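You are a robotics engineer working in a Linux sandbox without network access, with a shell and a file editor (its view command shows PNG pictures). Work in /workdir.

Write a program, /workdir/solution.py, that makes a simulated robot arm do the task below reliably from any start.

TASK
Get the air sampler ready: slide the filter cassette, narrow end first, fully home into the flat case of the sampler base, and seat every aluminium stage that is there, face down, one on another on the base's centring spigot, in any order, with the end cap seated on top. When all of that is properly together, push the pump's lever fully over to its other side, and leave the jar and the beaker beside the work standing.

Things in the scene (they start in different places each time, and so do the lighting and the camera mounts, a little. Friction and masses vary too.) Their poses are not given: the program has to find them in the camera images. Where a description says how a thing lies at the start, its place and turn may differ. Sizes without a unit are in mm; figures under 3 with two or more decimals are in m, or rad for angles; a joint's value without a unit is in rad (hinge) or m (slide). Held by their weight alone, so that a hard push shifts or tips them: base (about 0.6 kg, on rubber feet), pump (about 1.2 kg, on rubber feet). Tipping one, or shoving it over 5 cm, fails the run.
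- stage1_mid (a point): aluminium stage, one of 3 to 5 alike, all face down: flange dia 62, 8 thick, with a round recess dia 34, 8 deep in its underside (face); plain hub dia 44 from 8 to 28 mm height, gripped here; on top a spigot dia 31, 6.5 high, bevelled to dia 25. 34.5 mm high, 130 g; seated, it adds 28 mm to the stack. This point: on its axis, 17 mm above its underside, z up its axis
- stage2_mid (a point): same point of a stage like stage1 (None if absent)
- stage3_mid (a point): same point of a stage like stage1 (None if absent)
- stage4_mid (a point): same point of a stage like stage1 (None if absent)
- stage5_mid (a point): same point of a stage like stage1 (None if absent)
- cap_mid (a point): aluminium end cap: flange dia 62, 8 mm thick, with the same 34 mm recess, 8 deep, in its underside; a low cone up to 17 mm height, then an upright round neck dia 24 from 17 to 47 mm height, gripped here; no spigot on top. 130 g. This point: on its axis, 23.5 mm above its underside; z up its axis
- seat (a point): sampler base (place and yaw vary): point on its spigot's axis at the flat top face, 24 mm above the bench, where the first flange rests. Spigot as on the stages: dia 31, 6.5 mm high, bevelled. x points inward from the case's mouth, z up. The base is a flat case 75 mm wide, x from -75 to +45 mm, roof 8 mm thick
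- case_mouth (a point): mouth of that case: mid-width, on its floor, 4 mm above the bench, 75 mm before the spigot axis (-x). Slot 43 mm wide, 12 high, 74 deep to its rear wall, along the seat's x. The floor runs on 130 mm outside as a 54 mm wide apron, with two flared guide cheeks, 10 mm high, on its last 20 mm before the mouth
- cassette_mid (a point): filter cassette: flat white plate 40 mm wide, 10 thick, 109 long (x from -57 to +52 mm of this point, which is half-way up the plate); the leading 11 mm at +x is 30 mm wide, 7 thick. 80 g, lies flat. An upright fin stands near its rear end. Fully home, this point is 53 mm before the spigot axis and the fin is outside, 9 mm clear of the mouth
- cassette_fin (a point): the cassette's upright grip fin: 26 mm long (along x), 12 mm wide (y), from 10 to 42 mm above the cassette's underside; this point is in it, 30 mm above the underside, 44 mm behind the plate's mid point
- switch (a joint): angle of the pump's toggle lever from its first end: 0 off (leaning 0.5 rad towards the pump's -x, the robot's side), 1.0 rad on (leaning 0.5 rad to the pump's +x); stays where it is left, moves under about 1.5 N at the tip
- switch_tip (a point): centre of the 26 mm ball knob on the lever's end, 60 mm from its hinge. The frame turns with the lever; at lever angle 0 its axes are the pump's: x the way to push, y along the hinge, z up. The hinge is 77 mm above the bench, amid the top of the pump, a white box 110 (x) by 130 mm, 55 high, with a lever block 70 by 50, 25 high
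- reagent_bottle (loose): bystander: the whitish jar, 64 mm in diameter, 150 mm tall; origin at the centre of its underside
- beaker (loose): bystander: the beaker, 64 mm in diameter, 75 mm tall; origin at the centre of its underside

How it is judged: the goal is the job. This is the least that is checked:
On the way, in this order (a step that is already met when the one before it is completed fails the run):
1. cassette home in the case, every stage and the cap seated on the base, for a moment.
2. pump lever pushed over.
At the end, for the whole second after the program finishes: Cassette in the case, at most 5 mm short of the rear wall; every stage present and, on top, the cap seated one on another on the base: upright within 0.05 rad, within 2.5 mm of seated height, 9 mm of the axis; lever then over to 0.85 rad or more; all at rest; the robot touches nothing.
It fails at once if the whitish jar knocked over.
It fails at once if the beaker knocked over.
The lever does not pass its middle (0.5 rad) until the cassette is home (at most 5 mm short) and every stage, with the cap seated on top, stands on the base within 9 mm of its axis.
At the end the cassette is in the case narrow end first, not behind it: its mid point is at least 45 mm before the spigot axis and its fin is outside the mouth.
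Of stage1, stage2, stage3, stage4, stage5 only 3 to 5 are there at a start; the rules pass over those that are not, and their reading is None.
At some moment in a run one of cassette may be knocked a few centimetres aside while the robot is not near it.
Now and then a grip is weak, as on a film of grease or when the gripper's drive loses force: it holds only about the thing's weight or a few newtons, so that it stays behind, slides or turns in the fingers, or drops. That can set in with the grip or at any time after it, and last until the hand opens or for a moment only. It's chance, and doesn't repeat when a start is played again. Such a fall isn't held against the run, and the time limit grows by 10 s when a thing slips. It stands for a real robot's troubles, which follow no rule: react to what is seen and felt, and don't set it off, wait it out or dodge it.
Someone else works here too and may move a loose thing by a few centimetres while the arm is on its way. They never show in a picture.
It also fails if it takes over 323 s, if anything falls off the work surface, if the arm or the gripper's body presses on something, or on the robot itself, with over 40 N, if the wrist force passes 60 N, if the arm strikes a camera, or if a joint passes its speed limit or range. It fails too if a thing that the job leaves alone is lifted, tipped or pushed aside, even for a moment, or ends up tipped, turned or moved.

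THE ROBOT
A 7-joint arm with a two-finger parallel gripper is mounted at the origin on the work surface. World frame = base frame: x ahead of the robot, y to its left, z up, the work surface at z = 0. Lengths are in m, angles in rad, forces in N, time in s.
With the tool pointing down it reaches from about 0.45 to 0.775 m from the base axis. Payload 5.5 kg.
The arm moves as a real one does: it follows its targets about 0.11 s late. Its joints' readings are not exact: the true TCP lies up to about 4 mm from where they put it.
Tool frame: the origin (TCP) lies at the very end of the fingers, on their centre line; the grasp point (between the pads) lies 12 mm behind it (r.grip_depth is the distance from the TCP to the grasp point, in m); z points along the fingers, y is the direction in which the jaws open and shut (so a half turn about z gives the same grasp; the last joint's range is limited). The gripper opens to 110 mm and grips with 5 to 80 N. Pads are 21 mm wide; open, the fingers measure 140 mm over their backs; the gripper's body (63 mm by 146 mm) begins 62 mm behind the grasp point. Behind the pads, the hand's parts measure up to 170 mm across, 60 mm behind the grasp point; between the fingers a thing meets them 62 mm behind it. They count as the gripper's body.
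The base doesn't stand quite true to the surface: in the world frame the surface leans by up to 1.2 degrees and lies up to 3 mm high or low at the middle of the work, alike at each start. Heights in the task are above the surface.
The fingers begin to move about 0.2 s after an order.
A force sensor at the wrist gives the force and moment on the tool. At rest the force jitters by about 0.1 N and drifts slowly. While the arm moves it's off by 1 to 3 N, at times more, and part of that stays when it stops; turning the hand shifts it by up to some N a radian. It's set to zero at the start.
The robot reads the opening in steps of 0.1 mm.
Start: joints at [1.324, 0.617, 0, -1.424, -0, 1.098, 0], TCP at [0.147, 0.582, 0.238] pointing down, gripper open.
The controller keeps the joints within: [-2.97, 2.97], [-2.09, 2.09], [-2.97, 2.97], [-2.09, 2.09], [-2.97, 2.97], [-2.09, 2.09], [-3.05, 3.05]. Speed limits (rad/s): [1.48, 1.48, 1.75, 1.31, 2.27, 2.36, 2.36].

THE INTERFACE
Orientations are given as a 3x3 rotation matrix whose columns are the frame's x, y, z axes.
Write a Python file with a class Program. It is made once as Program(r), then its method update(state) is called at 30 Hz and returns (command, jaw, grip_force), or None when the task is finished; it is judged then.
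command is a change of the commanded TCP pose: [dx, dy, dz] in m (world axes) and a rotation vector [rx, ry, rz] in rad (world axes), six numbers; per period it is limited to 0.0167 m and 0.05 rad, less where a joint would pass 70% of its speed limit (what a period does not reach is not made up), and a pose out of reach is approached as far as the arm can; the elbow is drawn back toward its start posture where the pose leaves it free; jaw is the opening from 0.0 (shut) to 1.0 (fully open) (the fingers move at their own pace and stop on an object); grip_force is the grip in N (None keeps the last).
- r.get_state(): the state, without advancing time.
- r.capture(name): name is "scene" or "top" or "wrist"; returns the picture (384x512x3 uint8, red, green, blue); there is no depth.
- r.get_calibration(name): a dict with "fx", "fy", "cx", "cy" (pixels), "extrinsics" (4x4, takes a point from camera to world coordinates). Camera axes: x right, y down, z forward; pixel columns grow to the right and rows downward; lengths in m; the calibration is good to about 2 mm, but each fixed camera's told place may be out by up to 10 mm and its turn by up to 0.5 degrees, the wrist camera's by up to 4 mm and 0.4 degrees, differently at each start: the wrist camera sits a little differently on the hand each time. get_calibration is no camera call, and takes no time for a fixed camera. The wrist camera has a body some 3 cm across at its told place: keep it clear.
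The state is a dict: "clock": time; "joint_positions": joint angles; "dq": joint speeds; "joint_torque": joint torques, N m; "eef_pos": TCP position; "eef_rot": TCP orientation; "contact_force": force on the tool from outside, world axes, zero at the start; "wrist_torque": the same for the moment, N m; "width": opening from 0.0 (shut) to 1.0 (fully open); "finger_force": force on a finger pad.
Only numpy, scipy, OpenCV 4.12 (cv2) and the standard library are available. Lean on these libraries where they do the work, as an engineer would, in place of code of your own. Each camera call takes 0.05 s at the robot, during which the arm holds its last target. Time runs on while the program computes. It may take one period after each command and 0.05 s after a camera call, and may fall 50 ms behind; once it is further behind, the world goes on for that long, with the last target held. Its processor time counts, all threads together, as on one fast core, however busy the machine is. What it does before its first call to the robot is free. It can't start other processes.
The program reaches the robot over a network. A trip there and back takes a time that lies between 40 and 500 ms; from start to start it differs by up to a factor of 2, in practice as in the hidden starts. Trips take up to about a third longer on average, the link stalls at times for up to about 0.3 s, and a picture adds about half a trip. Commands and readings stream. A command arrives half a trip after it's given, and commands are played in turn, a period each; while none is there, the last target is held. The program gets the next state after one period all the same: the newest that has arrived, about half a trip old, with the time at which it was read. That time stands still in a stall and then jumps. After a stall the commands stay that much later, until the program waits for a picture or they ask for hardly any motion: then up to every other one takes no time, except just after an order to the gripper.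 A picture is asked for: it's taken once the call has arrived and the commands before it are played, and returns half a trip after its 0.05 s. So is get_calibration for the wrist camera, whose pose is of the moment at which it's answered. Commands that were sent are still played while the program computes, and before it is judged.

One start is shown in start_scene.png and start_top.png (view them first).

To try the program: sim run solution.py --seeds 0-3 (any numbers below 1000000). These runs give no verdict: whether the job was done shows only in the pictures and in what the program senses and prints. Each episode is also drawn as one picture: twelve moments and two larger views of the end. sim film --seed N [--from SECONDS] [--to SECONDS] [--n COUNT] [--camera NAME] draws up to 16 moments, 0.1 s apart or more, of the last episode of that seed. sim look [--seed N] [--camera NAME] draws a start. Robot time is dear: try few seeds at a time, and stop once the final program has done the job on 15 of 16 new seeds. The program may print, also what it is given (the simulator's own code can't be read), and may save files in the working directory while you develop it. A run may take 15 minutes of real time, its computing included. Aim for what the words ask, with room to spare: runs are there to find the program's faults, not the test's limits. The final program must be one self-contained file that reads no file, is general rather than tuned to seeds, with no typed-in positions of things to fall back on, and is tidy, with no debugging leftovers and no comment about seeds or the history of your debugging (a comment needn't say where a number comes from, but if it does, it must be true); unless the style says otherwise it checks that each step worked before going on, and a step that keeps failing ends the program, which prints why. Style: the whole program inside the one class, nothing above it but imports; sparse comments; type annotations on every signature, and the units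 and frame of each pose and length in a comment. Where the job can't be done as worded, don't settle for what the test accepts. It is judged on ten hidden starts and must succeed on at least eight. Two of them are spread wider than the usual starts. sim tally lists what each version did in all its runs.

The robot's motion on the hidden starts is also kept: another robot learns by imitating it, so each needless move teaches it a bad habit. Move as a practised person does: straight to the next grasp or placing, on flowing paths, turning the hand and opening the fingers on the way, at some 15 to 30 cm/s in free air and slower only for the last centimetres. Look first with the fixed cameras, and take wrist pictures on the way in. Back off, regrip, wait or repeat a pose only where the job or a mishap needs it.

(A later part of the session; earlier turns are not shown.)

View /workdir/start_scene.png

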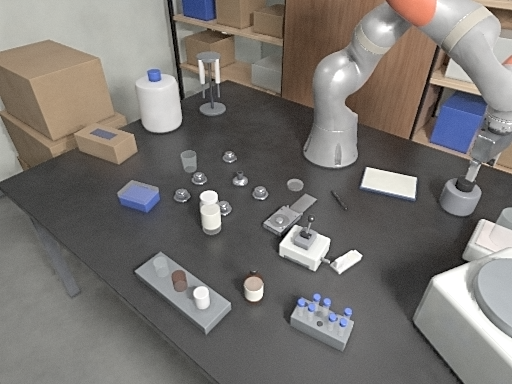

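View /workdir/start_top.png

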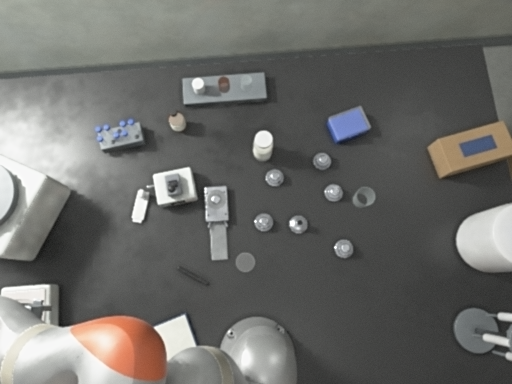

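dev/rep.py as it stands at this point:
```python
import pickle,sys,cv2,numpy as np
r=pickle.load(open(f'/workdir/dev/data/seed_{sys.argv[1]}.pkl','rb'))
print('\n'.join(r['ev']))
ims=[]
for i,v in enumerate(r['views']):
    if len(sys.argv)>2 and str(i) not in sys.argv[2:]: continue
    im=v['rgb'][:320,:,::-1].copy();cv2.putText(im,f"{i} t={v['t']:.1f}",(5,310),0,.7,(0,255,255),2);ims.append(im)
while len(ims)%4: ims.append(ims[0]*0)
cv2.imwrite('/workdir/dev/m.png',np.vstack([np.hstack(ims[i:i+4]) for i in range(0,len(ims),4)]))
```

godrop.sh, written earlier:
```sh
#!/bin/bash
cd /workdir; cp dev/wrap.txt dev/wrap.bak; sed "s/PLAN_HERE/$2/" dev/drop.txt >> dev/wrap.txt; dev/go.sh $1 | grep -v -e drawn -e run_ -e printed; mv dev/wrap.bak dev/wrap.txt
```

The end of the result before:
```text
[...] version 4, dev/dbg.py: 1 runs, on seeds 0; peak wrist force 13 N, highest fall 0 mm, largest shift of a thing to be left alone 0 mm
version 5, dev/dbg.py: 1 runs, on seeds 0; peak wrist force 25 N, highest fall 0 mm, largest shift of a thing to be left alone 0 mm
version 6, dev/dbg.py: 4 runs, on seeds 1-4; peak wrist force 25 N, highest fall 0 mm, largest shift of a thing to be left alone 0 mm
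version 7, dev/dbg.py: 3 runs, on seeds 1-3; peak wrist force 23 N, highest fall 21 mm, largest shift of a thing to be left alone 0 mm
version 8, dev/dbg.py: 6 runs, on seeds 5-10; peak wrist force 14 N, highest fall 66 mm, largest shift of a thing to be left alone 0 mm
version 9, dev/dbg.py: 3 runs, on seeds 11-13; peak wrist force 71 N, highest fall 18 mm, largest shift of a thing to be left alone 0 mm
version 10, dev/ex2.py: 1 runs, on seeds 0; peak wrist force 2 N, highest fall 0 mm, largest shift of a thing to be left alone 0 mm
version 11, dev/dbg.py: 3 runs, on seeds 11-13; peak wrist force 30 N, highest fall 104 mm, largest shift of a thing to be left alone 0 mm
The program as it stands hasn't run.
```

```bash
cd /workdir && sed -n '995,1130p' solution.py; wc -l solution.py
```

```bash
cd /workdir && python3 dev/rep.py 11; cat dev/lib.py; cat dev/godrop.sh; ls dev
```

```text
        It first rises off whatever is between the fingers, and sets their opening (m) on the way.
        """
        start = self.hand
        around = [p for p in [self.cassette, *self.loose, *self.stack] if p is not self.held
                  and self.apart(p.pose, start) < 0.04 and start[2] < p.pose[2] + self.TOP[p.kind] + 0.005]
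        rise = max([p.pose[2] + self.TOP[p.kind] + 0.005 - start[2] for p in around], default=0.0)
        rise += 0.01 * (self.held is not None and abs(start[2] - self.grasp[2]) < 0.01)
        clear_of_start = self.offset(start, 0, 0, rise)
        ends = self.clearances(np.array([clear_of_start, goal]), self.held, max(self.width(), opening or 0))
        needed = np.minimum(self.CLEARANCE, ends.min(axis=0) - 0.002)
        inward = -(start + goal)[:2] / np.linalg.norm((start + goal)[:2])
        routes = []
        for lift, hump, bow in product((0.0, 0.025, 0.06, 0.1, 0.15), (0.0, 0.03, 0.06, 0.1), (0.0, 0.06, -0.06, 0.11)):
            first = self.offset(clear_of_start, 0, 0, lift + 0.02 * (rise > 0))
            route = [first] if rise + lift > 0 else []
            if hump or bow:
                route += [first + share * (goal - first) + [*(bow * inward), hump, 0, 0] for share in (0.25, 0.75)]
            routes.append([*route, goal])
        best, least = routes[0], np.inf
        for length, route in sorted(((np.linalg.norm(np.diff([start, *r], axis=0)[:, :3], axis=1).sum(), r)
                                     for r in routes), key=itemgetter(0)):
            if length > least:
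                break
            path = self.round_off(route, [self.FAST] * len(route), 0.08, rise, 0.015)[0]
            path = np.vstack([path[np.linalg.norm((path - start)[:, :3], axis=1) >= rise], goal])
            gaps = self.clearances(path, self.held, max(self.width(), opening or 0)).min(axis=0)
            cost = length + 20 * np.maximum(needed - gaps, 0).sum()
            if self.held is not None:  # it might fall, so better not over the glassware
                cost += 3 * sum(max(0.075 - np.linalg.norm(path[:, :2] - thing.pose[:2], axis=1).min(), 0)
                                for thing in self.bystanders)
            if cost < least:
                best, least = route, cost
        speeds = [self.FAST] * len(best) + [0.1] * len(then)
        yield from self.move([*best, *then], speeds, blend=0.08, straight=rise, opening=opening)

    def move(self, route: list[np.ndarray], speeds: list[float], blend: float = 0.03, straight: float = 0.0,
             limit: float = 20.0, opening: float | None = None) -> Iterator[np.ndarray]:
        """Runs through the hand poses at these speeds (m/s), stopping if the force changes by limit (N)."""
        poses = self.schedule(*self.round_off(route, speeds, blend, straight, 0.002))
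        unloaded = self.force()
        for count, pose in enumerate(poses):
            if opening is not None and count >= len(poses) // 2:
                self.opening = opening
            if np.linalg.norm(self.force() - unloaded) > limit:
                raise self.Mishap("the hand met resistance")
            try:
                self.check_grip()
            except self.Slip:
                if speeds[0] > self.NEAR:  # brake, in free air
                    yield from (poses[min(count + k, len(poses) - 1)] for k in (0, 1, 1, 2, 2))
                raise
            yield pose

    def round_off(self, route: list[np.ndarray], speeds: list[float], blend: float, straight: float,
                  spacing: float) -> tuple[np.ndarray, np.ndarray]:
        """Hand poses spacing (m) apart, and their speeds (m/s), along the route with rounded corners.

        A corner is rounded over at most blend (m), and the first straight (m) stays straight.
        """
        corners = np.array([self.hand, *route])
        legs = np.maximum(self.stride(np.diff(corners, axis=0)), 1e-9)
        pieces, last = [], corners[0]
        for i in range(1, len(route)):
            before = min(blend, max(legs[0] - straight, 0) if i == 1 else legs[i - 1] / 2)
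            after = min(blend, legs[i] / 2)
            entry = corners[i] + (corners[i - 1] - corners[i]) * before / legs[i - 1]
            leave = corners[i] + (corners[i + 1] - corners[i]) * after / legs[i]
            pieces += [(last, (last + entry) / 2, entry, speeds[i - 1]), (entry, corners[i], leave, speeds[i - 1])]
            last = leave
        pieces.append((last, (last + corners[-1]) / 2, corners[-1], speeds[-1]))
        path, limits = [corners[:1]], [speeds[:1]]
        for a, b, c, speed in pieces:
            length = self.stride(b - a) + self.stride(c - b)
            if length > 1e-6:
                t = np.linspace(0, 1, int(length / spacing) + 3)[1:, None]
                path.append((1 - t) ** 2 * a + 2 * t * (1 - t) * b + t ** 2 * c)
                limits.append(np.full(len(t), speed))
        return self.reachable(np.vstack(path)), np.concatenate(limits)

    def schedule(self, path: np.ndarray, limits: np.ndarray) -> np.ndarray:
        """One hand pose a period along the path, within the speed, acceleration and joint limits."""
        if len(path) < 3:
            return path[-1:]
        steps = np.diff(path, axis=0)
        lengths = np.maximum(self.stride(steps), 1e-9)
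        least_times = np.max([np.linalg.norm(steps[:, :3], axis=1) / limits[1:],
                              np.linalg.norm(steps[:, 3:], axis=1) / self.TURN_SPEED,
                              (np.abs(np.diff(self.joints(path), axis=0)) / self.JOINT_SPEEDS).max(axis=1)], axis=0)
        caps = lengths / np.maximum(least_times, 1e-9)
        bends = self.stride(np.diff(steps / lengths[:, None], axis=0)) / (lengths[1:] + lengths[:-1]) * 2
        inner = np.min([caps[1:], caps[:-1], np.sqrt(1.5 * self.ACCELERATION / (bends + 1e-6))], axis=0)
        squared = np.concatenate([[0.0], inner ** 2, [0.0]])
        gain = 2 * self.ACCELERATION * np.concatenate([[0.0], np.cumsum(lengths)])
        squared = np.minimum(np.minimum.accumulate(squared - gain) + gain,
                             np.minimum.accumulate((squared + gain)[::-1])[::-1] - gain)
        speeds = np.sqrt(np.maximum(squared, 0))
        times = np.concatenate([[0.0], np.cumsum(2 * lengths / np.maximum(speeds[1:] + speeds[:-1], 1e-4))])
        ticks = np.arange(0, times[-1] + 2 * self.PERIOD, self.PERIOD)
        poses = np.column_stack([np.interp(ticks, times, column) for column in path.T])
        return convolve1d(poses, [0.25, 0.5, 0.25], axis=0, mode="nearest")

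    @staticmethod
    def stride(steps: np.ndarray) -> np.ndarray:
        """Lengths (m) of pose differences, with turns counted at a lever of 0.1 m."""
        return np.linalg.norm(steps * [1, 1, 1, 0.1, 0.1], axis=-1)

    # ------------------------------------------------------------------ reach and clearance

    def wrist(self, poses: np.ndarray) -> np.ndarray:
        """The wrist's centre (m, bench axes) relative to the shoulder for hand poses."""
        shoulder = np.array([0, 0, self.SHOULDER_HEIGHT]) @ self.bench[:3, :3] - [0, 0, self.BENCH_RISE]
        return poses[..., :3] + self.WRIST_TO_TCP * self.rotation(poses)[..., 2] - shoulder

    def span(self, poses: np.ndarray) -> np.ndarray:
        return np.linalg.norm(self.wrist(poses), axis=-1)

    def joints(self, poses: np.ndarray) -> np.ndarray:
        """Joints 1, 2, 4 and 7 for hand poses, with the elbow upright."""
        wrist, span = self.wrist(poses), self.span(poses)
        upper, fore = self.UPPER_ARM, self.FOREARM
        bearing = np.arctan2(wrist[:, 1], wrist[:, 0])
        elbow = np.arccos(np.clip((span ** 2 - upper ** 2 - fore ** 2) / (2 * upper * fore), -1, 1))
        shoulder = np.arccos(wrist[:, 2] / span) - np.arctan2(fore * np.sin(elbow), upper + fore * np.cos(elbow))
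        return np.column_stack([bearing, shoulder, -elbow, bearing - poses[:, 3]])

    def reachable(self, poses: np.ndarray) -> np.ndarray:
        """Hand poses, shifted towards or away from the robot where the elbow's range needs it."""
        wrist = self.wrist(poses)
        span = np.clip(np.linalg.norm(wrist, axis=-1, keepdims=True), self.SPAN_MIN - 0.003, self.SPAN_MAX + 0.003)
        result = poses.copy()
        result[..., :2] += wrist[..., :2] * (np.sqrt(span ** 2 - wrist[..., 2:] ** 2)
                                             / np.linalg.norm(wrist[..., :2], axis=-1, keepdims=True) - 1)
        return result

    def least_lean(self, pose: np.ndarray) -> float:
        """The least forward pitch that brings a hand pose near the robot within reach."""
1279 solution.py
```

```text
0.1 top 0
0.1   locate base [691.5  78.2  -0.3 -10.9   0. ] 0.92
0.1   locate pump [602.5 360.6  -0.6  -6.9   0. ] 0.88
0.1   locate cassette [418.3  69.6  -0.1  94.3   0. ] 0.97
0.1   locate jar [ 614.5 -232.9   -0.   -21.8    0. ] 0.91
4.0 look 1 [418.3  69.6  95.9  94.3   0. ] lag [-0. -0.  0.]
4.0   locate cassette [430.6  67.1   1.2  93.9   0. ] 0.89
5.3   picked [430.6  67.1  22.2  93.9   0. ] 11.9
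5.7   FORCED cassette [441.8  63.3  53.1  79.7   0. ]
7.4 look 2 [513.8  39.1  84.7 -10.9   0. ] lag [-0. -0. -0.]
7.4   heldcas d [-1.8 -0.  -1.8 -0.2 18.4]
7.4   locate base [705.6  72.1   1.8 -11.5   0. ] 0.77
7.4   base [705.9  73.4  -0.2 -10.8   0. ] d [14.5 -4.8  0.2  0.1  0. ]
10.9   touch dz -6.47 [-1.8  0.3 12.9]
11.4   release [521.5 108.6  19.9 -10.6  -0. ] F [ 0.6  0.1 -0.5]
13.0 look 3 [620.5  89.7  94.8 -10.8   0. ] lag [-0. -0. -0.]
13.0   base [705.5  73.6   1.3 -11.    0. ] d [-0.5  0.2  1.4 -0.3  0. ]
13.0   gap 55.6
13.0   MISHAP [620.5  89.7  94.8 -10.8   0. ] [-0.4  0.5  0. ] 40.0
13.0   release [620.5  89.7  94.8 -10.8   0. ] F [-0.4  0.5  0. ]
17.1 look 4 [620.1  90.3  96.3 -11.    0. ] lag [-0.  0. -0.]
17.1   base [698.5  76.6   5.6 -10.9   0. ] d [-7.   3.   4.3  0.1  0. ]
17.1   gap -4.4
18.9 look 5 [ 575.2 -137.    80.   -26.     0. ] lag [0. 0. 0.]
18.9   part stage (array([ 572.5, -135.8,    0.8,    0. ,    0. ]), 'd', array([-2.7,  1.2,  0.8]))
20.0   picked [ 572.5 -135.8   15.8  -26.     0. ] 43.5
20.9   MISHAP [554.7 -65.3  62.6  12.9   0. ] [-2.1  0.6  0.2] 42.4
20.9   release [554.7 -65.3  62.6  12.9   0. ] F [-2.1  0.6  0.2]
22.0 look 6 [551.  -94.1  80.   12.9   0. ] lag [ 0.  0. -0.]
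22.0   part stage (array([ 548.4, -104.1,    0.3,    0. ,    0. ]), 'd', array([ -2.6, -10. ,   0.3]))
23.3   picked [ 548.4 -104.1   15.3   12.9    0. ] 43.5
24.8 look 7 [647.2  29.   84.6  42.9   0. ] lag [-0.1  0.  -0.1]
24.8   held stage d [ 0.3  0.2 -0. ] inhand [  0.3   0.2 -15. ]
24.8   locate base [719.   72.1  -0.3 -11.1   0. ] 0.86
24.8   base [719.7  71.8   0.8 -10.9   0. ] d [21.2 -4.8 -4.8  0.   0. ]
25.2   FORCED stage [683.5  50.3  77.6  42.9   0. ]
25.9   MISHAP [719.6  71.5  40.8  42.9   0. ] [-13.3   6.2  46. ] 42.7
25.9   release [719.6  71.5  40.8  42.9   0. ] F [-13.3   6.2  46. ]
27.5 look 8 [668.4  24.1  94.8  42.9   0. ] lag [0. 0. 0.]
27.5   base [719.4  71.5   0.2 -11.    0. ] d [-0.3 -0.3 -0.6 -0.1  0. ]
27.5   seated False [0. 0.] axis [0. 0.] [array([-12.2, -12.4,   2.9])]
27.5   part stage (array([ 710.9,   62.8,   28. , -135. ,    8. ]), 'd', array([-8.8, -9. ,  3.2]))
28.6 look 9 [709.5  61.3 107.9  42.9   0. ] lag [-0.  0. -0.]
28.6   part stage (array([710.8,  66.2,  41.2, -90. ,   4. ]), 'd', array([-0.1,  3.4, 13.1]))
31.1   MISHAP [710.8  65.1  56.1  87.9  -4. ] [-0.1 -0.2  0.3] 64.2
31.1   release [710.8  65.1  56.1  87.9  -4. ] F [-0.1 -0.2  0.3]
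32.1 look 10 [710.8  65.1 121.1  87.9   0. ] lag [ 0.   0.1 -0. ]
32.1   part stage (array([ 708.7,   64.7,   39.4, -157.5,    4. ]), 'd', array([-2.1, -1.5, -1.8]))
34.3   picked [707.7  64.3  54.3  27.9  -4. ] 42.8
import pickle,numpy as np,cv2,time,sys,glob
sys.path.insert(0,'/workdir')
np.set_printoptions(suppress=True,linewidth=200,precision=2)
from solution import Program
class R:
    def __init__(s,d): s.d=d
    def get_state(s): return s.d['st']
    def capture(s,n): return s.d[n]
    def get_calibration(s,n): return s.d[n+'_cal']
def prog(k=0): return Program(R(pickle.load(open(f'/workdir/dev/data/start_{k}.pkl','rb'))))
def rec(k): return pickle.load(open(f'/workdir/dev/data/seed_{k}.pkl','rb'))
def view(v): return Program.View(v['rgb'],cv2.cvtColor(v['rgb'].astype('f4'),cv2.COLOR_RGB2GRAY),v['clear'].astype('f4'),v['focal'],v['centre'],v['camera'])
def mm(p): p=np.array(p,float); return np.r_[p[:3]*1e3, np.degrees(p[3:])]
def um(*p): return np.r_[np.array(p[:3])/1e3,np.radians(p[3:])]
def draw(v,pix,box,k=4):
    x,y,w,h=box; im=v.rgb[:,:,::-1].copy(); im[v.clear<.5,0]=0
    im=cv2.resize(im[y:y+h,x:x+w],None,fx=k,fy=k,interpolation=cv2.INTER_CUBIC)
    for P_,c in zip(pix,[(0,0,255),(0,255,0),(255,0,0)]):
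        for u in P_: cv2.circle(im,np.int32((u-[x,y]+.5)*k),1,c,-1)
    return im
#!/bin/bash
cd /workdir; cp dev/wrap.txt dev/wrap.bak; sed "s/PLAN_HERE/$2/" dev/drop.txt >> dev/wrap.txt; dev/go.sh $1 | grep -v -e drawn -e run_ -e printed; mv dev/wrap.bak dev/wrap.txt
an.py
ba.py
bp.py
cap.py
data
dbg.py
drop.txt
e1.py
ed.py
ex1.py
ex2.py
geo.py
go.sh
godrop.sh
head0.txt
last.txt
lib.py
m.png
m1.png
m2.png
mont.py
o.txt
p.png
pick.py
plot.py
rep.py
show.py
t1.py
t2.py
t3.py
t4.py
t5.py
vision.txt
wrap.txt
```

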